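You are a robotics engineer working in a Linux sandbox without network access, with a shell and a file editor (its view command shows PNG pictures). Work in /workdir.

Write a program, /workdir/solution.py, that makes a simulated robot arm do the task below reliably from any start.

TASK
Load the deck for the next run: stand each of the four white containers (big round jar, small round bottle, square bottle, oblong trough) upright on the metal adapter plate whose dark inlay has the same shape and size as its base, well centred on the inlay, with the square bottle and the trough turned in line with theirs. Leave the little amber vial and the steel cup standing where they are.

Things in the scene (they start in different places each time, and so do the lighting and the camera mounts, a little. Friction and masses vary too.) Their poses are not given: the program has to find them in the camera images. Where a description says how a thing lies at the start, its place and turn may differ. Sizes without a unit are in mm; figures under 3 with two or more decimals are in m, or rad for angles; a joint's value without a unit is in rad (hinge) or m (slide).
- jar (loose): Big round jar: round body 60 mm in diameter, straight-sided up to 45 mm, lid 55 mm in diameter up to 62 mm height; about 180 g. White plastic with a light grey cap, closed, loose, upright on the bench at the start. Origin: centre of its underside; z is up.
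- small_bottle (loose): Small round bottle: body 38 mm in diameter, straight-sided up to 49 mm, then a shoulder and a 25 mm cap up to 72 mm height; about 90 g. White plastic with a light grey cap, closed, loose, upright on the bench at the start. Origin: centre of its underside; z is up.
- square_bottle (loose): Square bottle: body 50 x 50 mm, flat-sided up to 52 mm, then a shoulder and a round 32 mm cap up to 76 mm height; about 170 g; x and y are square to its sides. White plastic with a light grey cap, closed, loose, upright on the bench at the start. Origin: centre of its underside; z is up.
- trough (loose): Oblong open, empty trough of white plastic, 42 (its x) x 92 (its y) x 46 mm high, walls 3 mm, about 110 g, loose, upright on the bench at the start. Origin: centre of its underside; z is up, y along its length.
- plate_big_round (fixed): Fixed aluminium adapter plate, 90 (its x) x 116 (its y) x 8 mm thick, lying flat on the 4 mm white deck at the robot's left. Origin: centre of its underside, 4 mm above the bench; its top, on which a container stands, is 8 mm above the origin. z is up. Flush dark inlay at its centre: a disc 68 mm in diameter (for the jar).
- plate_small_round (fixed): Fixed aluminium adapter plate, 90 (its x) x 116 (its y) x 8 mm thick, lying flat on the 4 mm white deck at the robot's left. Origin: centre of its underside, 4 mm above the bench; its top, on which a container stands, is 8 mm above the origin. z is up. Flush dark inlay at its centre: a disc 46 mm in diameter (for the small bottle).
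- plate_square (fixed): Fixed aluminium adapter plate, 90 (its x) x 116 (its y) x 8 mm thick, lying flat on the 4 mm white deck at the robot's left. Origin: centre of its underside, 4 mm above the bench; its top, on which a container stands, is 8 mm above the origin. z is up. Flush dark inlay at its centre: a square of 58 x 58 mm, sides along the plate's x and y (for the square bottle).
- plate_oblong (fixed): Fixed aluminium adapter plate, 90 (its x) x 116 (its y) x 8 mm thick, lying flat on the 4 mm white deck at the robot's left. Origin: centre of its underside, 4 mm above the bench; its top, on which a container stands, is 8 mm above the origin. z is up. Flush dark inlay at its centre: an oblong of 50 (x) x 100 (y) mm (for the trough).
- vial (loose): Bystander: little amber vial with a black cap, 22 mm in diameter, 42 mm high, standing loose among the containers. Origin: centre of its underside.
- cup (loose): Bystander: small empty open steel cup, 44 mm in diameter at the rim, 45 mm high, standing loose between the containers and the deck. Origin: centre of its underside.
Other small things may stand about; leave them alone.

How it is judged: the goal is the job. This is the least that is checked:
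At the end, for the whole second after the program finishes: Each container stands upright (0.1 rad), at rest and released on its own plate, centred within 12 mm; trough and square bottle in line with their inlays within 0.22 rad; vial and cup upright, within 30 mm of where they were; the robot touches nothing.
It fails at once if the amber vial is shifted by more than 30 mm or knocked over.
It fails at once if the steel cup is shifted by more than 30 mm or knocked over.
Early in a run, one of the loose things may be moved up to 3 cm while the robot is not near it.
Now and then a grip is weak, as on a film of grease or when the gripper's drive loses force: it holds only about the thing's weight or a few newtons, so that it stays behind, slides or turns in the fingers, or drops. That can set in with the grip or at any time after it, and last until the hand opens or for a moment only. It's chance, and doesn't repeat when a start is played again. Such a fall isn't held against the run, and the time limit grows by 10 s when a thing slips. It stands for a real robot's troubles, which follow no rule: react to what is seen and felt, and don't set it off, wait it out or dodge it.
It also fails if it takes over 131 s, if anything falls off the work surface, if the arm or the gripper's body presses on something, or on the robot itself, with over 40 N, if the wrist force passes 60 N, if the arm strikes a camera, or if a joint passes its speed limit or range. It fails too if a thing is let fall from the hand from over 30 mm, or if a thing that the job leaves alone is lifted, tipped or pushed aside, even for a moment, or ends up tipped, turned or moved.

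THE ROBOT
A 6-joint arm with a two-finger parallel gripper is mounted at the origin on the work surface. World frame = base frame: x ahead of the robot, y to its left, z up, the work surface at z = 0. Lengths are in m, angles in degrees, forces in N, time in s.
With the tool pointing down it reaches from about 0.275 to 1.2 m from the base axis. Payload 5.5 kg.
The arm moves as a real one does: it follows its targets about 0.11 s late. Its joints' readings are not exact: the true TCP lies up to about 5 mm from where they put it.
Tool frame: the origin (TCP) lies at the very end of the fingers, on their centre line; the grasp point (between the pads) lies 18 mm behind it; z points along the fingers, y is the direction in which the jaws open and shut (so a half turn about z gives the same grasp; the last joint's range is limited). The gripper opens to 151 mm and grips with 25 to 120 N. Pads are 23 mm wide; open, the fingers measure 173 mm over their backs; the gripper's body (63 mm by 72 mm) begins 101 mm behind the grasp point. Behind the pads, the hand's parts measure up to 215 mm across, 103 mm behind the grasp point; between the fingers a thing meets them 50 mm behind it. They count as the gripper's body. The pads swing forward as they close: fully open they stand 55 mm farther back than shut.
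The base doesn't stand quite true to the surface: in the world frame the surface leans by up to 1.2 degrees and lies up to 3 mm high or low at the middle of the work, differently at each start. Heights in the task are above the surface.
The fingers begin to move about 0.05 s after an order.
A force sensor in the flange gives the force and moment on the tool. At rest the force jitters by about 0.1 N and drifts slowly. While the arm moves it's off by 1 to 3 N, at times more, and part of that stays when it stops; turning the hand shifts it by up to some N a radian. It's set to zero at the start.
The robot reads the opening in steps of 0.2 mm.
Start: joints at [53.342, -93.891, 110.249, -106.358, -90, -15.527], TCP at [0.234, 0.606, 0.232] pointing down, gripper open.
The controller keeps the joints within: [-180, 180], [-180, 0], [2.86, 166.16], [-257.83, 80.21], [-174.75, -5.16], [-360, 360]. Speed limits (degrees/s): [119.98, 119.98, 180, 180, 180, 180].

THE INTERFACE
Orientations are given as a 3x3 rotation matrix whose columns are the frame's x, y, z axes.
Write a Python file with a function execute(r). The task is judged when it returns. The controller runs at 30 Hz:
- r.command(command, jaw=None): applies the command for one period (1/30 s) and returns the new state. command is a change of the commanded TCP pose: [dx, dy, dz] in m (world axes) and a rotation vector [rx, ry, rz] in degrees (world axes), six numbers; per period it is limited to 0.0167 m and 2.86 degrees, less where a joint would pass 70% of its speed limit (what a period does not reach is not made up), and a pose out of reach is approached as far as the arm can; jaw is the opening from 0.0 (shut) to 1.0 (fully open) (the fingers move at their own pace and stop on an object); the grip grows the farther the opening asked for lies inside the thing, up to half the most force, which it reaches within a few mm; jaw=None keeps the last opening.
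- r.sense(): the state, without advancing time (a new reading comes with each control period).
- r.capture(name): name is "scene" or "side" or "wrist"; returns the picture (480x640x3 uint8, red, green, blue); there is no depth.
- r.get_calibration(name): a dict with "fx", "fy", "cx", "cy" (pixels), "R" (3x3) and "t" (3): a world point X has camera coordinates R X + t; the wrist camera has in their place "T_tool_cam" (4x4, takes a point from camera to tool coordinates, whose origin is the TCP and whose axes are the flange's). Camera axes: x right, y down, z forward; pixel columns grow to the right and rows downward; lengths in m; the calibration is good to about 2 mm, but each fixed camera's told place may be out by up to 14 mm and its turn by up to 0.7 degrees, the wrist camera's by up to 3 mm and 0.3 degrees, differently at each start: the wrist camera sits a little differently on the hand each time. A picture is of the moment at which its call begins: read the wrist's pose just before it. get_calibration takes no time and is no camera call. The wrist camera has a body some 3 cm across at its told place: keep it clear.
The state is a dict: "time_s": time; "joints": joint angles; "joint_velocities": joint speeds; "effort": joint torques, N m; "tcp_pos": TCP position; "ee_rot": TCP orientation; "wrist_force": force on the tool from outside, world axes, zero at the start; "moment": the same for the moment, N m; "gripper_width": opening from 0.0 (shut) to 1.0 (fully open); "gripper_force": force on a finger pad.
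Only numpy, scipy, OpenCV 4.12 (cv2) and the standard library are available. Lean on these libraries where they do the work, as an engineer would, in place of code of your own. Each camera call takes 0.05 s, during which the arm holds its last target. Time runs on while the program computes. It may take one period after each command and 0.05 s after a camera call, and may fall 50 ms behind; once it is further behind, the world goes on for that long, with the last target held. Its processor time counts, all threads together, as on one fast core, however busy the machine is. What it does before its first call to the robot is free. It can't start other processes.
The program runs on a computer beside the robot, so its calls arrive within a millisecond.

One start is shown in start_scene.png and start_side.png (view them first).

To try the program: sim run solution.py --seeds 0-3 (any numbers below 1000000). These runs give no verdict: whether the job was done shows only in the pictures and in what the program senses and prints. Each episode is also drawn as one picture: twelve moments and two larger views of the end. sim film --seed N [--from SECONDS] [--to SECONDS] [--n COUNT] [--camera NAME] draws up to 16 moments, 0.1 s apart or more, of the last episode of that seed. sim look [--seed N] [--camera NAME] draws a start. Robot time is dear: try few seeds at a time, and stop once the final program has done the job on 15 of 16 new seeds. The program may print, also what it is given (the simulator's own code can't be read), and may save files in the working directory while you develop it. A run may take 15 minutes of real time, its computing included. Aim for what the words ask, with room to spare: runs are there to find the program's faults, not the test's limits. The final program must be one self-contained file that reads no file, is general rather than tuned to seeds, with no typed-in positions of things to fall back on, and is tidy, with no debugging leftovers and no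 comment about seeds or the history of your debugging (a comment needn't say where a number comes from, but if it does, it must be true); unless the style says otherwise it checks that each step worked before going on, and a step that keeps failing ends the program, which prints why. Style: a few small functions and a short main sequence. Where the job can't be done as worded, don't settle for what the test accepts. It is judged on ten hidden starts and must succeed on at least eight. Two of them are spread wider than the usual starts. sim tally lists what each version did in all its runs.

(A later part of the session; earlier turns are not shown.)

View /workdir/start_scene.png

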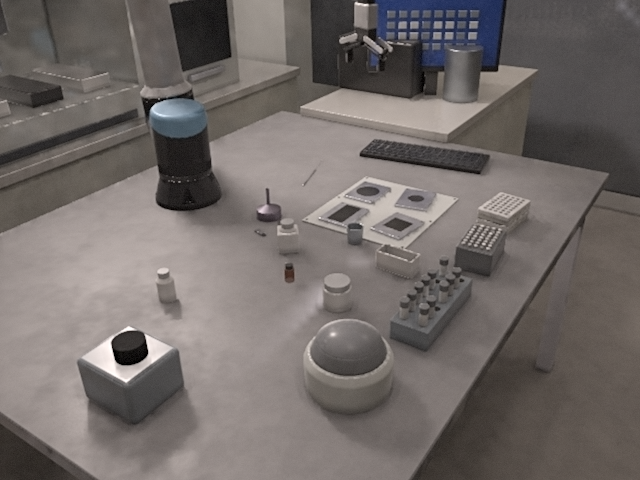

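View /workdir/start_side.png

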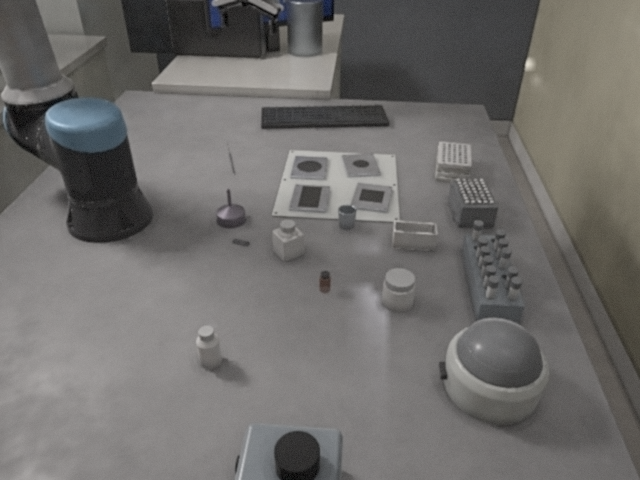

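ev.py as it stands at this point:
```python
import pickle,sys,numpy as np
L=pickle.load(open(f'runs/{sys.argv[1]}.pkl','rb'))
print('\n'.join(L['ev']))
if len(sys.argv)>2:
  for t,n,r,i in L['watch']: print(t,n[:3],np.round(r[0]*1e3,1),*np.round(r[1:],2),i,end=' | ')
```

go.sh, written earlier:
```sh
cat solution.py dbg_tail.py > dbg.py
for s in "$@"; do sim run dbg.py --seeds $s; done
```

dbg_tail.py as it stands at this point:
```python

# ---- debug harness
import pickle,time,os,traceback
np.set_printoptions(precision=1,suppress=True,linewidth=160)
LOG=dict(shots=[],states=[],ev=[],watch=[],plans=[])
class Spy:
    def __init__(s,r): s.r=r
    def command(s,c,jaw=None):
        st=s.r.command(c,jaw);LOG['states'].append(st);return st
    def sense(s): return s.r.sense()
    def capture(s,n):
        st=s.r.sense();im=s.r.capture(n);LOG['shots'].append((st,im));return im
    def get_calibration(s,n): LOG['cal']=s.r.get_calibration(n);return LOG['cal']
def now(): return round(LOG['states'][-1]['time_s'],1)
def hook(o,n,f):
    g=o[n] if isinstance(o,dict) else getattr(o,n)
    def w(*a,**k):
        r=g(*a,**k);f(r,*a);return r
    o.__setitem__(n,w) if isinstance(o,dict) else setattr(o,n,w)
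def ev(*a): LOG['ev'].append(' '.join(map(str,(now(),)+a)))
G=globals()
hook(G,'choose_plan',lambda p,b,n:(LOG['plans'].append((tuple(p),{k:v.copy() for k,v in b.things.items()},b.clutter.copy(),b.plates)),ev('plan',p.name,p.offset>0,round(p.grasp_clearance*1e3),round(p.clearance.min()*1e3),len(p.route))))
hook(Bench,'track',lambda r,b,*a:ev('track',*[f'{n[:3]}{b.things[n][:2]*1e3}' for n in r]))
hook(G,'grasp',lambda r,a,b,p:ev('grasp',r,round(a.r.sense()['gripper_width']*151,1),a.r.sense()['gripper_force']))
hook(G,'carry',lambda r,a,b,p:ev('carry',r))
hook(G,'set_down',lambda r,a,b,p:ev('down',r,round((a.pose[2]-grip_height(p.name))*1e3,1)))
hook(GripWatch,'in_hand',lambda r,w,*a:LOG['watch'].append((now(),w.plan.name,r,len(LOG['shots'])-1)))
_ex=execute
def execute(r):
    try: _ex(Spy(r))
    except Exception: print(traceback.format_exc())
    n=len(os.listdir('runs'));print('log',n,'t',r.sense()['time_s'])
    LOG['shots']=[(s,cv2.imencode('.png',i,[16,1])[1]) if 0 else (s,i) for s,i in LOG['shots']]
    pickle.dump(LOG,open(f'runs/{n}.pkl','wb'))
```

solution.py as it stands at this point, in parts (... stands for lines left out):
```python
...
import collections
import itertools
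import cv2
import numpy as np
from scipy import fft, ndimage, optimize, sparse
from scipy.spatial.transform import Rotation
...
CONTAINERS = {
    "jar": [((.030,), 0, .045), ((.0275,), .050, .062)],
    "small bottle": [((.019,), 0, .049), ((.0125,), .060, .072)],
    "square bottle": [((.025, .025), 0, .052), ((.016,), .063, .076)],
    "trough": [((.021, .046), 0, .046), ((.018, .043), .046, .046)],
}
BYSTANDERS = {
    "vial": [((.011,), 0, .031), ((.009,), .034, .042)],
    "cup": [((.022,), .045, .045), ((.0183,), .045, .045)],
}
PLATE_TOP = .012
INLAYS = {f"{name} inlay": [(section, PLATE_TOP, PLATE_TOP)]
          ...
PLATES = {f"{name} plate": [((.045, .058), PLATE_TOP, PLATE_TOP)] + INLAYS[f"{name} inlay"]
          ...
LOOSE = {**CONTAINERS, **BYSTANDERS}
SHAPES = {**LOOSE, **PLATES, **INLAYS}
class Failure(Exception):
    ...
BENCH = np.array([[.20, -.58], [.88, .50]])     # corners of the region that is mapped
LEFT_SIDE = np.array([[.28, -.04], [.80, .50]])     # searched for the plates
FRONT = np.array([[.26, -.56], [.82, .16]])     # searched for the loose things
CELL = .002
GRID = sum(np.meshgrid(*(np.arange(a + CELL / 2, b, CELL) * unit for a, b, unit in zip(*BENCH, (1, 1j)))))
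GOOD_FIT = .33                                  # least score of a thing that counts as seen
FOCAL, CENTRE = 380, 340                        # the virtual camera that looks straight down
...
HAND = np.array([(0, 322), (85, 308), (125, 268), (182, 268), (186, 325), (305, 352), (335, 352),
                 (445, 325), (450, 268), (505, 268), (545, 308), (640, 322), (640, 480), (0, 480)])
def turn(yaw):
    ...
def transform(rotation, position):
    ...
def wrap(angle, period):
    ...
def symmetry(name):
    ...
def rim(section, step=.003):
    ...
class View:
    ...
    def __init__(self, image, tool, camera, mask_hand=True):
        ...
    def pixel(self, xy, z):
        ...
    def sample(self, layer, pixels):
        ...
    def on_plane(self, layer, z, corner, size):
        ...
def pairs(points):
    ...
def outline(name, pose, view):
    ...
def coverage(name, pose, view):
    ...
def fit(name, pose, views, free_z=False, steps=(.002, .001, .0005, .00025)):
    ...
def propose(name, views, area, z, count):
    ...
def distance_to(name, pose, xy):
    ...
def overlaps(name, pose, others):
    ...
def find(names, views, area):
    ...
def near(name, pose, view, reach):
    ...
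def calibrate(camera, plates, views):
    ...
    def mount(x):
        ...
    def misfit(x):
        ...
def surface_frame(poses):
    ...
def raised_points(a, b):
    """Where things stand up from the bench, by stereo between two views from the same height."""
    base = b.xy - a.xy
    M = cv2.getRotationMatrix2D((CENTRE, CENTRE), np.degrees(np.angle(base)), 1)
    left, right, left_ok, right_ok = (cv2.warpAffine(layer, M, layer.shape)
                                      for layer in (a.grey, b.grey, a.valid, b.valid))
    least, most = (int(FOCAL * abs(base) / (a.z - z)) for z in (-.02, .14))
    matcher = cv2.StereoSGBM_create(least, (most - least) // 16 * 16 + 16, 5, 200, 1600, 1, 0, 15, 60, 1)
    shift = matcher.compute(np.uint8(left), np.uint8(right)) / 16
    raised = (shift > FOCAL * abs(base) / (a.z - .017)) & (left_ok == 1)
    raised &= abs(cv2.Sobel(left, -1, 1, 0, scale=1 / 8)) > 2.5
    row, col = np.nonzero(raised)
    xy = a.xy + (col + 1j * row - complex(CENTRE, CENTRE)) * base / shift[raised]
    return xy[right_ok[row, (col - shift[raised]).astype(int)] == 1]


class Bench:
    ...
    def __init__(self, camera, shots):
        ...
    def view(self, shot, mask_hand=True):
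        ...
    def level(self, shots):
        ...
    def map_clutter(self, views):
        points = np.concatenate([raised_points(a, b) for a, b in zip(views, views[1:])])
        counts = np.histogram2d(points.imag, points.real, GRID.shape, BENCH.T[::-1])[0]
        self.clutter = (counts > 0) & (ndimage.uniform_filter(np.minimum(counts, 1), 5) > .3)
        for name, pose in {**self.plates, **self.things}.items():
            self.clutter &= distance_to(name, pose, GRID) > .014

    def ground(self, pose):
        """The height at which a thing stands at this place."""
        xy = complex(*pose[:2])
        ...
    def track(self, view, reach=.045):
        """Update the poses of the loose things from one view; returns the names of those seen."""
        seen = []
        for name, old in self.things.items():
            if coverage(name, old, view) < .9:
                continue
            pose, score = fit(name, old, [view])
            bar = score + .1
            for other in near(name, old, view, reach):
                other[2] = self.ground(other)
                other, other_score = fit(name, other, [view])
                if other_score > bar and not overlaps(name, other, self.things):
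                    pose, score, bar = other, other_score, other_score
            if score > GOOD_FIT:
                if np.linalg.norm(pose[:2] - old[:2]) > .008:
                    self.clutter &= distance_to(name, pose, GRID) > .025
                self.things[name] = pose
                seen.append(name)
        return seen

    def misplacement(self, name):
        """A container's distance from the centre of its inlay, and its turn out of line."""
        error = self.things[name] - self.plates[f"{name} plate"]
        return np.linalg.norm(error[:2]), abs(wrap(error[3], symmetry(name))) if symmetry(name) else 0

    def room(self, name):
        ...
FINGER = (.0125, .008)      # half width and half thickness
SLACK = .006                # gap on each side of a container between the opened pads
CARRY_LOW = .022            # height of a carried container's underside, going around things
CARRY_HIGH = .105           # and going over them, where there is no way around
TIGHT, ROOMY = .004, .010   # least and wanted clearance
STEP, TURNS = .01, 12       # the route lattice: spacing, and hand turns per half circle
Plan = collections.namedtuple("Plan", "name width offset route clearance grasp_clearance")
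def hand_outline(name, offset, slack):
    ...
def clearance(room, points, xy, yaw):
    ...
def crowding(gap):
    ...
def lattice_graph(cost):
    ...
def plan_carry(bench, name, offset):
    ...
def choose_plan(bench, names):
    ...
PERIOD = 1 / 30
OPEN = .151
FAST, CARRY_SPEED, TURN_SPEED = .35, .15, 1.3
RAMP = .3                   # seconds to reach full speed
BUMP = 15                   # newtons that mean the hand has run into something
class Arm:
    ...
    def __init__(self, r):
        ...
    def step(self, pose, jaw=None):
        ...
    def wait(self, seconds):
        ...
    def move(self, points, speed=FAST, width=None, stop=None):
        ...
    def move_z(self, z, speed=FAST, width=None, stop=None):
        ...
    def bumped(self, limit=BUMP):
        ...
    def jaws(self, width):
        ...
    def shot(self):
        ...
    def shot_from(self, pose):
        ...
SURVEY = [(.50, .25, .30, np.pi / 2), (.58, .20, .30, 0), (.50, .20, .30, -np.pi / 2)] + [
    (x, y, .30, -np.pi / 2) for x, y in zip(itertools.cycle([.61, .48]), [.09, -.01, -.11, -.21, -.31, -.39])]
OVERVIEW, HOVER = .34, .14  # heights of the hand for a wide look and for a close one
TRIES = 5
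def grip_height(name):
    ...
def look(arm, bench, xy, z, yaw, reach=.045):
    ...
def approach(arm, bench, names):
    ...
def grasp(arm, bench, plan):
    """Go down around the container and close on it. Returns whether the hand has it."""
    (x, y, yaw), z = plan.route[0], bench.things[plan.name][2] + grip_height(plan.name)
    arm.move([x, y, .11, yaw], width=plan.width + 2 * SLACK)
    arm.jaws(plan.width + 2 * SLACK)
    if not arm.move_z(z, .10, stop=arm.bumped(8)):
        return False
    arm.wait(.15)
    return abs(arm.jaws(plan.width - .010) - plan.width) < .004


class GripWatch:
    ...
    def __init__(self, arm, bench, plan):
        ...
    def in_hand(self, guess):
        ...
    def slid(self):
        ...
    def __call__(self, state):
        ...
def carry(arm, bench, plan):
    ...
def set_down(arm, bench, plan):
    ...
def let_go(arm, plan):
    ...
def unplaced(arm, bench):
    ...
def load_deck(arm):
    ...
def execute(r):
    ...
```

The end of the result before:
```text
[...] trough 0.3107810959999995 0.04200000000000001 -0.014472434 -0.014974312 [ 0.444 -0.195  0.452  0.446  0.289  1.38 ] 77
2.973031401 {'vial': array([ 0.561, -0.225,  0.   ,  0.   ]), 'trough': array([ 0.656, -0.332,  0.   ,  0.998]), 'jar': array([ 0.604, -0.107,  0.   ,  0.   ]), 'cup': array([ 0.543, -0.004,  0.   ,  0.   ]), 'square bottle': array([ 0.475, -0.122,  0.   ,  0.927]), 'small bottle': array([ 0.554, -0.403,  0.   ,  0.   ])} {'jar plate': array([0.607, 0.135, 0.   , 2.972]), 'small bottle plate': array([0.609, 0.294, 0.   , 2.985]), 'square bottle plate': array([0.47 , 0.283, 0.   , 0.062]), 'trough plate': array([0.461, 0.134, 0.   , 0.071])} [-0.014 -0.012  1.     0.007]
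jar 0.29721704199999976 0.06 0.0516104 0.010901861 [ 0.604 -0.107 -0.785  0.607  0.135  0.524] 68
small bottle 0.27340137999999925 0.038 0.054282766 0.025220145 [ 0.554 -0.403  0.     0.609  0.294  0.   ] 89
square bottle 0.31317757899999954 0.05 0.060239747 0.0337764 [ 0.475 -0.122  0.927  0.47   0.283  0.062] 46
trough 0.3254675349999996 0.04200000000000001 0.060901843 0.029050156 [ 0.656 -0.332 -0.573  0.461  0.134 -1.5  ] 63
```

```bash
cd /workdir; cat > t6.py <<'E'
import pickle,sys,time
from solution import *
import solution as S
out=[]
for f in sys.argv[1:]:
    d=pickle.load(open(f,'rb'))
    sh=d['views'] if 'views' in d else d['shots'][:len(SURVEY)]
    b=Bench(d['cal'].get('wrist',d['cal']),[(im,transform(s['ee_rot'],s['tcp_pos'])) for s,im in sh])
    im=np.zeros(GRID.shape+(3,),np.uint8)
    for n,p in b.plates.items(): im[distance_to(n,p,GRID)<0]=80
    for n,p in b.things.items(): im[distance_to(n,p,GRID)<0]=200
    im[b.clutter]=(0,0,255)
    p=choose_plan(b,CONTAINERS)
    cv2.polylines(im,[np.int32((p.route[:,:2]-BENCH[0])/CELL)],False,(0,255,0))
    im[:,-1]=255;out.append(im)
while len(out)>5 and len(out)%5: out.append(out[0]*0)
cv2.imwrite('m.png',np.vstack([np.hstack(out[i:i+5]) for i in range(0,len(out),5)]))
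E
python3 t6.py data/b*.pkl
```

View /workdir/m.png

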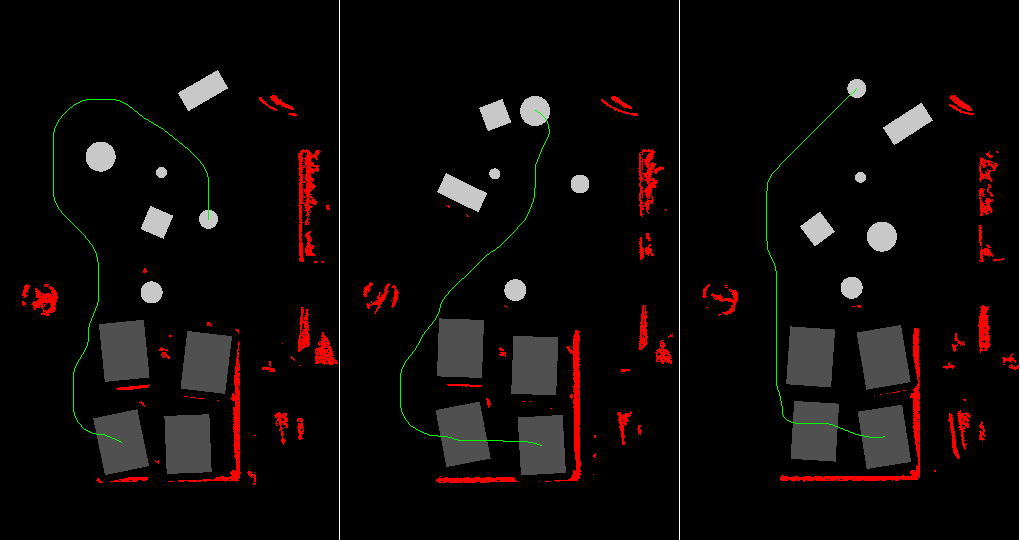

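```bash
cd /workdir; python3 - <<'E'
s=open('solution.py').read()
s=s.replace('''    M = cv2.getRotationMatrix2D((CENTRE, CENTRE), np.degrees(np.angle(base)), 1)
    left, right, left_ok, right_ok = (cv2.warpAffine(layer, M, layer.shape)
                                      for layer in (a.grey, b.grey, a.valid, b.valid))
''','''    left, left_ok, right, right_ok = (
        cv2.warpAffine(layer, cv2.getRotationMatrix2D((CENTRE, CENTRE), np.angle(base, True), v.z / a.z),
                       layer.shape) for v in (a, b) for layer in (v.grey, v.valid))
''').replace("two views from the same height","two views from about one height")
s=s.replace('''        self.clutter = (counts > 0) & (ndimage.uniform_filter(np.minimum(counts, 1), 5) > .3)
        for name, pose in {**self.plates, **self.things}.items():
            self.clutter &= distance_to(name, pose, GRID) > .014
''','''        for name, pose in {**self.plates, **self.things}.items():
            counts *= distance_to(name, pose, GRID) > .014
        patches = ndimage.label(ndimage.binary_dilation(counts, iterations=2))[0]
        sizes = np.bincount(patches.ravel(), counts.ravel() > 0)
        self.clutter = (counts > 0) & (sizes[patches] > 40)
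''')
open('solution.py','w').write(s)
E
bash go.sh 2; python3 ev.py 0 w
```

```text
seed 2: stopped at 77.41 s: the program stopped with an error, or used up its computing time (77.41 s, 3.04 s of it while the program computed)
  peaks (forces smoothed over 0.04 s; joint_speed as a share of its limit): {'wrist_N': 14.51, 'joint_speed': 0.41}
  printed:
    Traceback (most recent call last):
      File "/workdir/dbg.py", line 723, in execute
        pickle.dump(LOG,open(f'runs/{n}.pkl','wb'))
        ~~~~~~~~~~~^^^^^^^^^^^^^^^^^^^^^^^^^^^^^^^^
    OSError: [Errno 27] File too large
    jar: 0.5 mm off centre, 0.0 degrees out of line
    small bottle: 3.1 mm off centre, 0.0 degrees out of line
    square bottle: 1.6 mm off centre, 2.3 degrees out of line
    trough: 3.4 mm off centre, 0.1 degrees out of line
    log 0 t 77.4083
seed 2 drawn, picture: /workdir/pics/film_7_2.png
1 run
Traceback (most recent call last):
  File "/workdir/ev.py", line 2, in <module>
    L=pickle.load(open(f'runs/{sys.argv[1]}.pkl','rb'))
_pickle.UnpicklingError: pickle data was truncated
```

```bash
cd /workdir; ls -la runs; rm runs/*; python3 - <<'E'
s=open('dbg_tail.py').read()
s=s.replace("""(s,cv2.imencode('.png',i,[16,1])[1]) if 0 else (s,i)""","""(s,cv2.imencode('.jpg',i,[1,98 if s['gripper_width']>.9 else 85])[1])""").replace("b.clutter.copy()","np.packbits(b.clutter)")
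open('dbg_tail.py','w').write(s)
s=open('t6.py').read()
s=s.replace("d['shots'][:len(SURVEY)]","[(s,cv2.imdecode(i,1)) for s,i in d['shots'][:len(SURVEY)]]")
open('t6.py','w').write(s)
E
bash go.sh 13;  python3 ev.py 0 w
```

View /workdir/pics/film_7_2.png

```text
total 65544
drwxr-xr-x 2 agent agent     4096 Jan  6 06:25 .
drwxr-xr-x 5 agent agent     4096 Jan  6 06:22 ..
-rw-r--r-- 1 agent agent 67108864 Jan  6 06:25 0.pkl
seed 13: ran (71.58 s, 2.8 s of it while the program computed)
  peaks (forces smoothed over 0.04 s; joint_speed as a share of its limit): {'wrist_N': 16.59, 'joint_speed': 0.48}
  printed:
    jar: 0.7 mm off centre, 0.0 degrees out of line
    small bottle: 0.4 mm off centre, 0.0 degrees out of line
    square bottle: 0.5 mm off centre, 0.6 degrees out of line
    trough: 3.5 mm off centre, 0.1 degrees out of line
    log 0 t 70.1833
seed 13 drawn, picture: /workdir/pics/film_8_13.png
1 run
11.6 track cup[504.    6.3]
11.6 track cup[504.    6.3] squ[ 513.5 -136.2] sma[ 616.8 -143.5]
11.6 track
11.6 track cup[503.8   6.5]
11.6 track cup[504.    5.8] squ[ 513.8 -135.5] sma[ 617.8 -142.7]
11.6 track cup[504.    6.3] via[ 522.8 -235.2] jar[ 400.5 -266.7] squ[ 513.5 -134.5] sma[ 616.8 -141.2]
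11.6 track cup[503.5   5.3] via[ 523.  -235.5] jar[ 400.5 -266.7] squ[ 513.8 -135. ] sma[ 616.5 -142. ]
11.6 track tro[ 605.8 -398.5] via[ 523.  -234.5] jar[ 400.8 -265.7] squ[ 513.8 -134.7] sma[ 616.8 -140.7]
11.6 track tro[ 605.3 -399. ] via[ 522.8 -235.2] jar[ 400.8 -266.5]
11.6 plan trough True 69 33 79
14.8 track tro[ 605.8 -396.7]
14.8 plan trough True 69 33 78
17.4 grasp True 40.3 63.17739129066467
25.2 carry True
26.6 down None 13.4
28.4 track tro[574.7 308.5]
30.4 track cup[503.5   5.3] via[ 523.  -235.7] jar[ 400.5 -267.2] squ[ 513.8 -135.2] sma[ 616.5 -142. ]
30.4 plan small bottle True 49 42 47
31.9 track cup[503.8   7.5] via[ 522.8 -234.2] squ[ 513.5 -133.5] sma[ 617.3 -140.2]
31.9 plan small bottle True 50 42 46
34.5 grasp True 35.6 61.37491192924443
39.6 carry True
41.1 down None 12.6
43.0 track sma[444.3 304.2]
45.0 track cup[503.    5.5] via[ 522.5 -236. ] jar[ 400.5 -267.2] squ[ 513.8 -135.2]
45.0 plan square bottle True 48 37 35
46.9 track via[ 522.8 -234.7] jar[ 399.8 -266. ] squ[ 513.5 -133.7]
46.9 plan square bottle True 47 36 35
49.4 grasp True 48.5 63.639904260635376
53.3 carry True
54.8 down None 11.9
56.6 track cup[503.    7.3] squ[612.3 145.3]
58.3 track cup[503.5   5. ] via[ 523.  -236.2] jar[ 400.5 -267.2]
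58.3 plan jar True 99 38 41
60.1 track via[ 522.8 -234.2] jar[ 400. -266.]
60.1 plan jar True 99 38 41
62.6 grasp True 57.5 62.8948803980893
66.9 carry True
68.4 down None 12.2
70.1 track cup[503.5   5.8] tro[577.8 304.9] jar[448.8 121.4] sma[442.6 304.7]
17.4 tro (-0.3+0.4j) 0.67 10 | 17.6 tro (-0.3+0.4j) 0.67 11 | 17.9 tro (-0.3+0.4j) 0.66 12 | 18.0 tro (-0.3+0.4j) 0.65 13 | 18.2 tro (-0.3+0.4j) 0.66 14 | 18.4 tro (-0.3+0.4j) 0.65 15 | 18.7 tro (-0.3+0.4j) 0.65 16 | 18.9 tro (-0.3+0.4j) 0.63 17 | 19.2 tro (-0.3+0.4j) 0.6 18 | 19.4 tro (-0.3+0.4j) 0.62 19 | 19.7 tro (-0.3+0.4j) 0.67 20 | 19.9 tro (-0.3+0.4j) 0.7 21 | 20.2 tro (-0.3+0.4j) 0.69 22 | 20.4 tro (-0.3+0.4j) 0.67 23 | 20.7 tro (-0.3+0.4j) 0.67 24 | 20.9 tro (-0.3+0.4j) 0.65 25 | 21.2 tro (-0.3+0.4j) 0.66 26 | 21.4 tro (-0.3+0.4j) 0.67 27 | 21.7 tro (-0.3+0.4j) 0.66 28 | 21.9 tro (-0.3+0.4j) 0.65 29 | 22.2 tro (-0.3+0.4j) 0.64 30 | 22.4 tro (-0.3+0.4j) 0.63 31 | 22.7 tro (-0.3+0.4j) 0.65 32 | 22.9 tro (-0.3+0.4j) 0.61 33 | 23.2 tro (-0.3+0.4j) 0.61 34 | 23.4 tro (-0.3+0.4j) 0.62 35 | 23.7 tro (-0.3+0.4j) 0.62 36 | 23.9 tro (-0.3+0.4j) 0.6 37 | 24.2 tro (-0.3+0.4j) 0.59 38 | 24.4 tro (-0.3+0.4j) 0.59 39 | 24.7 tro (-0.3+0.4j) 0.6 40 | 24.9 tro (-0.3+0.4j) 0.59 41 | 25.2 tro (-0.3+0.4j) 0.59 42 | 34.5 sma (-0.4+0.3j) 0.43 46 | 34.8 sma (-0.4+0.3j) 0.43 47 | 35.0 sma (-0-0j) 0.42 48 | 35.1 sma (-0.4+0.3j) 0.42 49 | 35.3 sma 0j 0.42 50 | 35.6 sma 0j 0.4 51 | 35.8 sma 0j 0.41 52 | 36.1 sma (-0.4+0.3j) 0.4 53 | 36.3 sma 0j 0.42 54 | 36.6 sma 0j 0.43 55 | 36.8 sma 0j 0.4 56 | 37.1 sma 0j 0.45 57 | 37.3 sma 0j 0.41 58 | 37.6 sma (0.2+0.4j) 0.41 59 | 37.8 sma (0.2+0.4j) 0.43 60 | 38.1 sma 0j 0.37 61 | 38.3 sma (0.2+0.4j) 0.4 62 | 38.6 sma (0.2+0.4j) 0.4 63 | 38.8 sma (0.2+0.4j) 0.41 64 | 39.1 sma (-0.2+0.7j) 0.42 65 | 39.3 sma (0.2+0.4j) 0.42 66 | 39.6 sma (0.3+0.4j) 0.48 67 | 39.6 sma (0.3+0.4j) 0.49 68 | 49.4 squ (-0.9+0.4j) 0.52 72 | 49.6 squ (-0.9+0.4j) 0.53 73 | 49.9 squ (-0.9+0.4j) 0.53 74 | 50.0 squ (-0.9+0.4j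) 0.52 75 | 50.2 squ (-0.9+0.4j) 0.52 76 | 50.5 squ (-0.9+0.4j) 0.51 77 | 50.7 squ (-0.9+0.4j) 0.52 78 | 51.0 squ (-0.9+0.4j) 0.53 79 | 51.2 squ (-0.9+0.4j) 0.53 80 | 51.5 squ (-0.9+0.4j) 0.52 81 | 51.7 squ (-0.9+0.4j) 0.52 82 | 52.0 squ (-0.9+0.4j) 0.52 83 | 52.2 squ (-1.6+0.1j) 0.45 84 | 52.5 squ (-0.9+0.4j) 0.48 85 | 52.7 squ (-1.4+0.5j) 0.44 86 | 53.0 squ (-1.9+0.6j) 0.38 87 | 53.2 squ (-1.4+0.5j) 0.48 88 | 53.3 squ (-1.4+0.5j) 0.52 89 | 62.6 jar 0.5j 0.47 93 | 62.9 jar 0.5j 0.46 94 | 63.1 jar 0.5j 0.5 95 | 63.2 jar 0.5j 0.49 96 | 63.4 jar 0.5j 0.5 97 | 63.7 jar 0.5j 0.49 98 | 63.9 jar 0.5j 0.49 99 | 64.2 jar 0.5j 0.51 100 | 64.4 jar 0.5j 0.51 101 | 64.7 jar 0.5j 0.51 102 | 64.9 jar 0.5j 0.51 103 | 65.2 jar 0.5j 0.51 104 | 65.4 jar 0.5j 0.52 105 | 65.7 jar 0.5j 0.51 106 | 65.9 jar 0.5j 0.49 107 | 66.2 jar 0.5j 0.47 108 | 66.4 jar 0.5j 0.52 109 | 66.7 jar 0.5j 0.54 110 | 66.9 jar 0.5j 0.52 111 |
```

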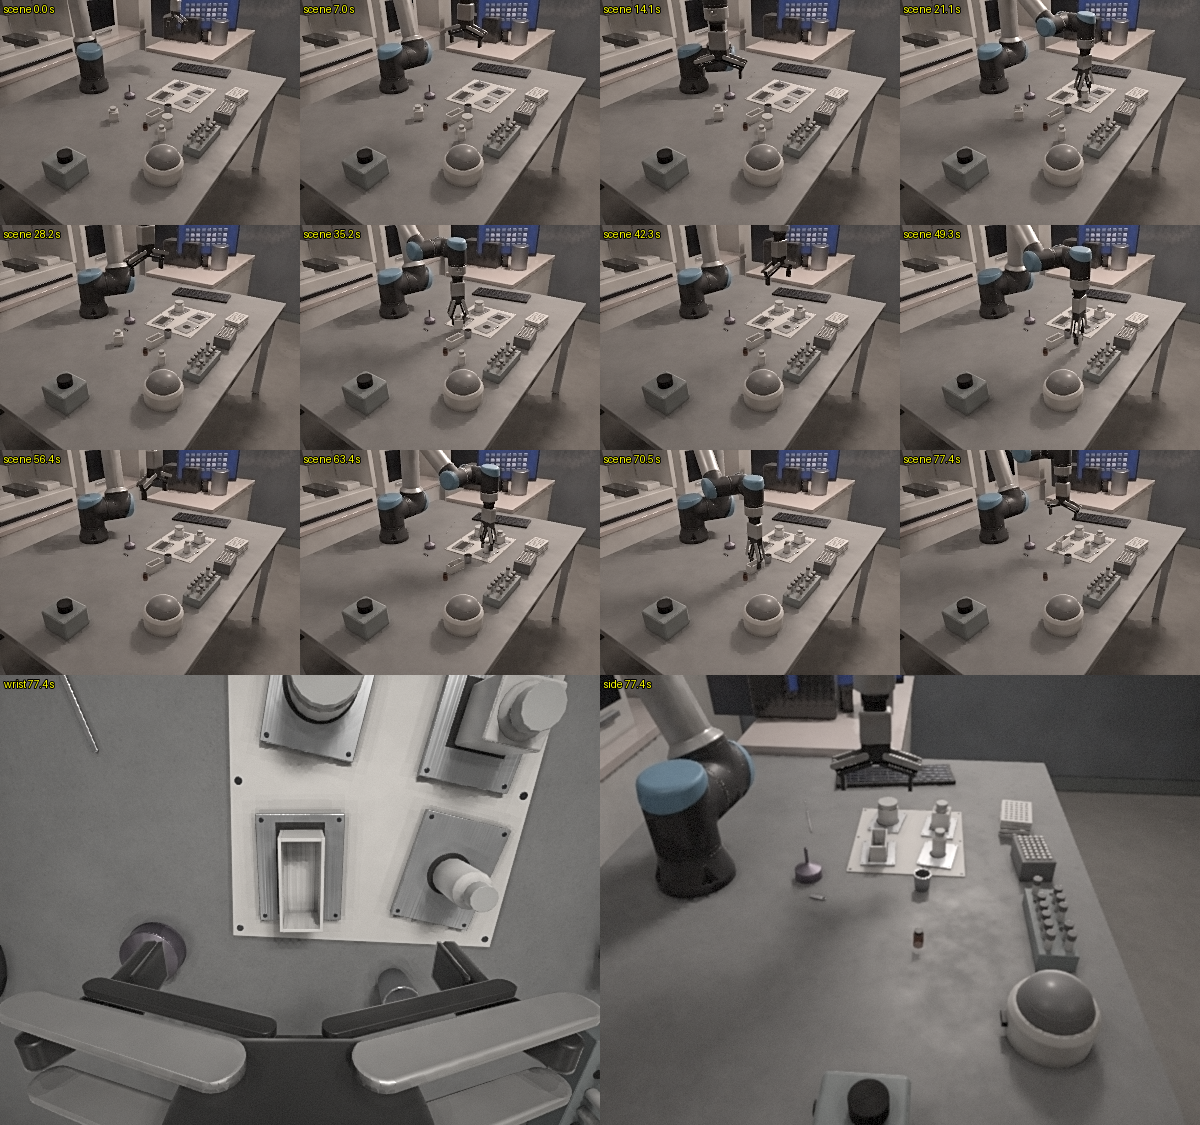

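```bash
cd /workdir; python3 - <<'E'
s=open('solution.py').read()
a=s.index("            pose, score = fit(name, old, [view])");b=s.index("    def misplacement")
s=s[:a]+'''            tries = [old] + [np.r_[p[:2], self.ground(p), p[3]] for p in near(name, old, view, reach)]
            fits = [(*fit(name, p, [view]),) for p in tries]
            fits = [(pose, score, np.linalg.norm(pose[:2] - old[:2]) > .006) for pose, score in fits
                    if score > GOOD_FIT and not overlaps(name, pose, self.things)]
            if not fits:
                continue
            pose, _, moved = max(fits, key=lambda f: f[1] - .1 * f[2])
            if moved:
                self.clutter &= distance_to(name, pose, GRID) > .025
            if moved or np.linalg.norm(pose[:2] - view.tool[:2, 3]) < .03:     # best seen from above
                self.things[name] = pose
            seen.append(name)
        return seen

'''.replace("[(*fit(name, p, [view]),) for","[fit(name, p, [view]) for")+s[b:]
s=s.replace("    return abs(arm.jaws(plan.width - .010) - plan.width) < .004","    return -.005 < arm.jaws(plan.width - SQUEEZE) - plan.width < .002")
s=s.replace("TRIES = 5","SQUEEZE = .010              # how far inside a container the opening is ordered\nTRIES = 5")
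open('solution.py','w').write(s)
E
cat > sh.py <<'E'
import pickle,sys,cv2,numpy as np
L=pickle.load(open(f'runs/{sys.argv[1]}.pkl','rb'))
im=[]
for a in sys.argv[2:]:
    i=int(a) if '.' not in a else np.argmin([abs(s['time_s']-float(a)) for s,_ in L['shots']])
    s,j=L['shots'][i];x=cv2.imdecode(j,1)[...,::-1].copy();cv2.putText(x,f"{i} {s['time_s']:.1f}",(5,20),0,.7,(0,255,255),2);im.append(x)
while len(im)%3: im.append(im[0]*0)
cv2.imwrite('m0.png',np.vstack([np.hstack(im[i:i+3]) for i in range(0,len(im),3)]))
E
python3 sh.py 0 9 20 60 86 105 112; bash go.sh 21 22 6 16
```

View /workdir/m0.png

```text
seed 21: ran (74.7 s, 2.9 s of it while the program computed)
  peaks (forces smoothed over 0.04 s; joint_speed as a share of its limit): {'wrist_N': 12.81, 'joint_speed': 0.43}
  printed:
    jar: 0.7 mm off centre, 0.0 degrees out of line
    small bottle: 1.1 mm off centre, 0.0 degrees out of line
    square bottle: 1.3 mm off centre, 0.6 degrees out of line
    trough: 1.5 mm off centre, 0.0 degrees out of line
    log 1 t 73.325
seed 21 drawn, picture: /workdir/pics/film_9_21.png
1 run
seed 22: ran (73.03 s, 3.23 s of it while the program computed)
  peaks (forces smoothed over 0.04 s; joint_speed as a share of its limit): {'wrist_N': 15.44, 'joint_speed': 0.47}
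  printed:
    jar: 0.6 mm off centre, 0.0 degrees out of line
    small bottle: 0.5 mm off centre, 0.0 degrees out of line
    square bottle: 1.3 mm off centre, 0.9 degrees out of line
    trough: 1.6 mm off centre, 0.0 degrees out of line
    log 2 t 71.6583
seed 22 drawn, picture: /workdir/pics/film_10_22.png
1 run
seed 6: ran (81.05 s, 2.8 s of it while the program computed)
  peaks (forces smoothed over 0.04 s; joint_speed as a share of its limit): {'wrist_N': 15.17, 'joint_speed': 0.55}
  printed:
    the small bottle slipped
    jar: 0.9 mm off centre, 0.0 degrees out of line
    small bottle: 1.3 mm off centre, 0.0 degrees out of line
    square bottle: 1.5 mm off centre, 0.6 degrees out of line
    trough: 0.8 mm off centre, 0.0 degrees out of line
    log 3 t 79.6667
seed 6 drawn, picture: /workdir/pics/film_11_6.png
1 run
seed 16: ran (71.71 s, 3.06 s of it while the program computed)
  peaks (forces smoothed over 0.04 s; joint_speed as a share of its limit): {'wrist_N': 14.49, 'joint_speed': 0.49}
  printed:
    jar: 0.8 mm off centre, 0.0 degrees out of line
    small bottle: 0.4 mm off centre, 0.0 degrees out of line
    square bottle: 1.6 mm off centre, 0.0 degrees out of line
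    trough: 0.5 mm off centre, 0.2 degrees out of line
    log 4 t 70.2917
seed 16 drawn, picture: /workdir/pics/film_12_16.png
1 run
```

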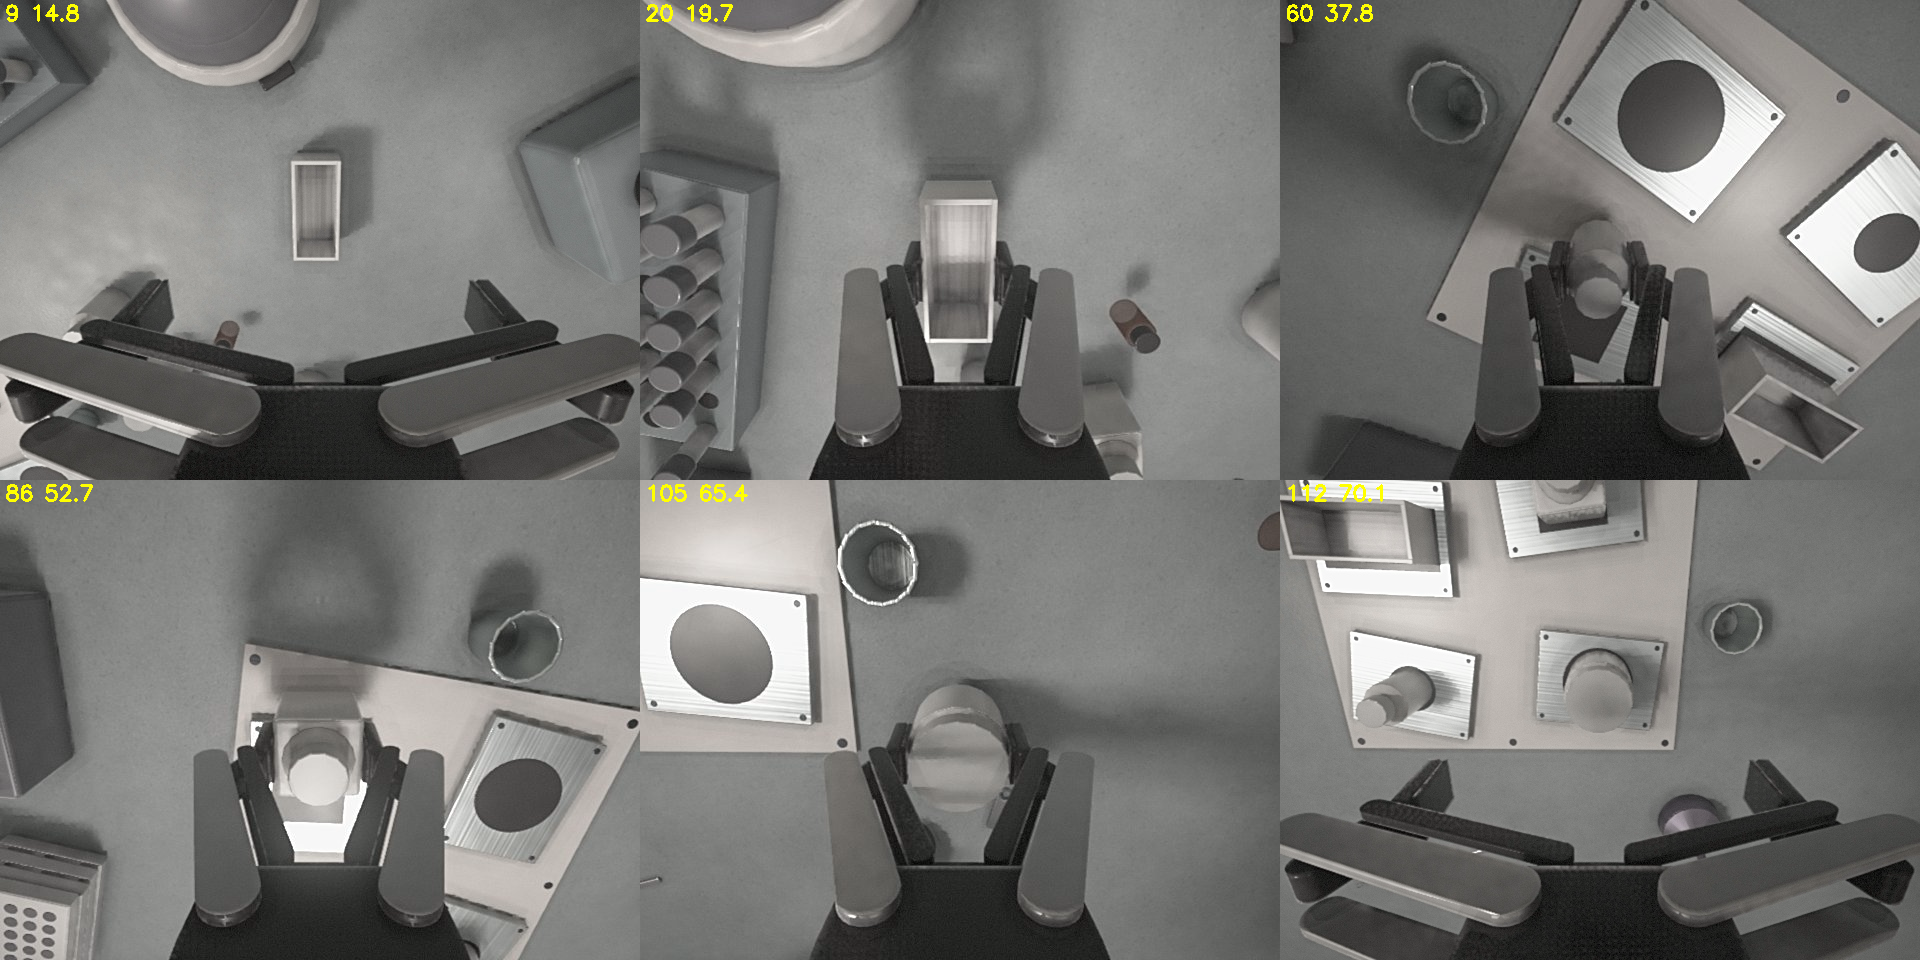

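```bash
cd /workdir; python3 ev.py 3 w | cut -c1-3500; python3 t6.py runs/[0-4].pkl; cat > st.py <<'E'
import pickle,sys,numpy as np
np.set_printoptions(precision=1,suppress=True,linewidth=160)
L=pickle.load(open(f'runs/{sys.argv[1]}.pkl','rb'))
for s in L['states'][::int(sys.argv[4]) if len(sys.argv)>4 else 1]:
    if float(sys.argv[2])<s['time_s']<float(sys.argv[3]): print(round(s['time_s'],2),s['tcp_pos']*1e3,s['wrist_force'],round(s['gripper_width']*151,1),round(s['gripper_force'],1))
E
```

View /workdir/m.png

```text
11.6 track cup[523.7  10.7]
11.6 track cup[523.7  10.7]
11.6 track
11.6 track cup[523.7  10.7]
11.6 track cup[523.7  10.7] tro[458.5 -66.7] squ[ 689.  -162.5]
11.6 track via[ 556.2 -221.8] cup[523.7  10.7] tro[458.5 -66.7] jar[ 377.2 -195.3] squ[ 689.  -162.5] sma[ 509.5 -277.5]
11.6 track via[ 556.2 -221.8] cup[523.7  10.7] tro[458.5 -66.7] jar[ 377.2 -195.3] squ[ 689.  -162.5] sma[ 509.5 -277.5]
11.6 track via[ 556.2 -221.8] squ[ 689.  -162.5] sma[ 509.5 -277.5]
11.6 track via[ 556.2 -221.8] jar[ 377.2 -195.3] sma[ 509.5 -277.5]
11.6 plan square bottle True 76 37 55
15.2 track via[ 556.2 -221.8] cup[523.7  10.7] squ[ 688.1 -160.4]
15.2 plan square bottle True 77 40 52
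17.7 grasp True 48.5 64.53623056411743
23.0 carry True
24.5 down None 12.2
26.2 track squ[578.8 301.8]
28.3 track via[ 556.2 -221.8] cup[523.7  10.7] tro[458.5 -66.7] jar[ 377.2 -195.3] sma[ 509.5 -277.5]
28.3 plan small bottle True 52 41 76
29.6 track via[ 556.2 -221.8] jar[ 377.2 -195.3] sma[ 509.8 -276.2]
29.6 plan small bottle True 51 38 76
32.1 grasp True 35.6 61.17235300608229
32.3 carry False
34.0 down None -6.0
35.9 track via[ 556.2 -221.8] jar[ 377.2 -195.3] sma[ 510.  -276.5]
37.2 track via[ 556.2 -221.8] cup[523.7  10.7] tro[458.5 -66.7] jar[ 377.2 -195.3] sma[ 510.  -276.5]
37.2 plan small bottle True 44 32 84
38.5 track via[ 556.2 -221.8] jar[ 377.2 -195.3] sma[ 510.  -276.5]
38.5 plan small bottle True 44 32 84
41.1 grasp True 35.6 61.31686850455125
49.5 carry True
51.0 down None 11.9
52.9 track sma[465.6 293.3]
54.8 track via[ 556.2 -221.8] cup[523.7  10.7] tro[458.5 -66.7] jar[ 377.2 -195.3]
54.8 plan trough True 38 41 27
57.1 track cup[523.7  10.7] tro[458.5 -66.2] jar[ 377.2 -195.3]
57.1 plan trough True 38 40 27
59.7 grasp True 40.3 61.952751874923706
62.8 carry True
64.2 down None 14.2
66.0 track cup[523.7  10.7] tro[477.  121.6]
67.5 track via[ 556.2 -221.8] cup[523.7  10.7] jar[ 377.2 -195.3]
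67.5 plan jar True 141 42 43
69.1 track jar[ 377.2 -195.5]
69.1 plan jar True 141 42 42
71.5 grasp True 57.8 63.44429236720316
76.2 carry True
77.9 down None 10.3
79.6 track jar[609.3 119.8]
17.7 squ (0.4-0.6j) 0.49 10 | 18.0 squ (0.4-0.6j) 0.49 11 | 18.2 squ (0.4-0.6j) 0.48 12 | 18.3 squ (0.4-0.6j) 0.49 13 | 18.5 squ (0.4-0.6j) 0.49 14 | 18.8 squ (0.4-0.6j) 0.49 15 | 19.0 squ (0.4-0.6j) 0.51 16 | 19.3 squ (0.4-0.6j) 0.5 17 | 19.5 squ (0.4-0.6j) 0.48 18 | 19.8 squ (0.4-0.6j) 0.49 19 | 20.0 squ (0.4-0.6j) 0.49 20 | 20.3 squ (0.4-0.6j) 0.47 21 | 20.5 squ (0.4-0.6j) 0.47 22 | 20.8 squ (0.4-0.6j) 0.47 23 | 21.0 squ (0.5-0.1j) 0.47 24 | 21.3 squ (0.5-0.1j) 0.47 25 | 21.5 squ (0.5-0.1j) 0.43 26 | 21.8 squ (0.5-0.1j) 0.42 27 | 22.0 squ (0.4-0.6j) 0.41 28 | 22.3 squ (-0-0j) 0.43 29 | 22.5 squ (-0-0j) 0.44 30 | 22.8 squ (-0-0j) 0.46 31 | 23.0 squ (-0-0j) 0.46 32 | 32.1 sma (-0.4-0.4j) 0.47 36 | 41.1 sma (-0.3-0.4j) 0.52 40 | 41.4 sma (-0.3-0.4j) 0.52 41 | 41.6 sma (-0.3-0.4j) 0.53 42 | 41.7 sma (-0.3-0.4j) 0.52 43 | 41.9 sma (-0.3-0.4j) 0.53 44 | 42.1 sma (-0.3-0.4j) 0.53 45 | 42.4 sma (-0.3-0.4j) 0.54 46 | 42.6 sma (-0.3-0.4j) 0.53 47 | 42.9 sma (-0.3-0.4j) 0.52 48 | 43.1 sma -0j 0.53 49 | 43.4 sma (-0.3-0.4j) 0.53 50 | 43.6 sma (-0.3-0.4j) 0.53 51 | 43.9 sma (-0.3-0.4j) 0.52 52 | 44.1 sma (-0.2+0.1j) 0.55 53 | 44.4 sma (-0.2+0.1j) 0.59 54 | 44.6 sma (-0.3+0.1j) 0.6 55 | 44.9 sma (-0.3+0.1j) 0.61 56 | 45.1 sma (-0.3+0.1j) 0.62 57 | 45.4 sma (-0.4+0.1j) 0.61 58 | 45.6 sma (-0.4+0j) 0.59 59 | 45.9 sma (-0.4+0j) 0.59 60 | 46.1 sma (-0.4+0j) 0.55 61 | 46.4 sma (-0.4+0j) 0.54 62 | 46.6 sma (-0.4+0j) 0.51 63 | 46.9 sma (-0.4+0j) 0.45 64 | 47.1 sma (-0.4+0j) 0.5 65 | 47.4 sma (-0.4+0j) 0.51 66 | 47.6 sma (-0.4+0j) 0.49 67 | 47.9 sma (-0.3-0.4j) 0.46 68 | 48.1 sma (-0.4+0j) 0.46 69 | 48.4 sma (-0.4+0j) 0.46 70 | 48.6 sma (-0.3-0.4j) 0.47 71 | 48.9 sma (-0.4+0j) 0.51 72 | 49.1 sma (-0.4+0j) 0.46 73 | 49.4 sma (-0.4+0j) 0.48 74 | 49.5 sma (-0.4+0j) 0.46 75 | 59.7 tro (-0.6-0.3j) 0.56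 79 | 59.9 tro (-0.1-0.5j) 0.56 80 | 60.2 tro (-0.6-0.3j) 0.55 81 | 60.2 tro (-0.6-0.3j) 0.55 82 | 60.5 tro (-0.6-0.3j) 0.55 83 | 60.7 tro (-0.1-0.5j) 0.55 84 | 61.0 tro (-0.1-0.4j) 0.56 85 | 61.2 tro (0.9-0.4j) 0.58 86 | 61.5 tro (0.9-0.4j) 0.59 87 | 61.7 tro (0.9-0.4j) 0.59 88 | 62.0 tro (0.9-0.4j) 0.57 89 | 62.2 tro (0.9-0.4j) 0.53 90 | 62.5 tro (0.9-0.4j) 0.55 91 | 62.7 tro (0.9+0j) 0.55 92 | 62.8 tro (0.9+0j) 0.55 93 | 71.5 jar 0j 0.53 97 | 71.8 jar 0j 0.56 98 | 72.0 jar 0j 0.56 99 | 72.1 jar 0j 0.54 100 | 72.3 jar 0j 0.54 101 | 72.5 jar 0j 0.54 102 | 72.8 jar 0j 0.55 103 | 73.0 jar 0j 0.54 104 | 73.3 jar 0j 0.52 105 | 73.5 jar 0j 0.53 106 | 73.8 jar 0j 0.51 107 | 74.0 jar 0j 0.51 108 | 74.3 jar 0j 0.52 109 | 74.5 jar 0j 0.54 110 | 74.8 jar 0j 0.56 111 | 75.0 jar 0j 0.56 112 | 75.3 jar 0j 0.54 113 | 75.5 jar 0j 0.52 114 | 75.8 jar 0j 0.5 115 | 76.0 jar 0j 0.52 116 | 76.2 jar 0j 0.56 117 |
```

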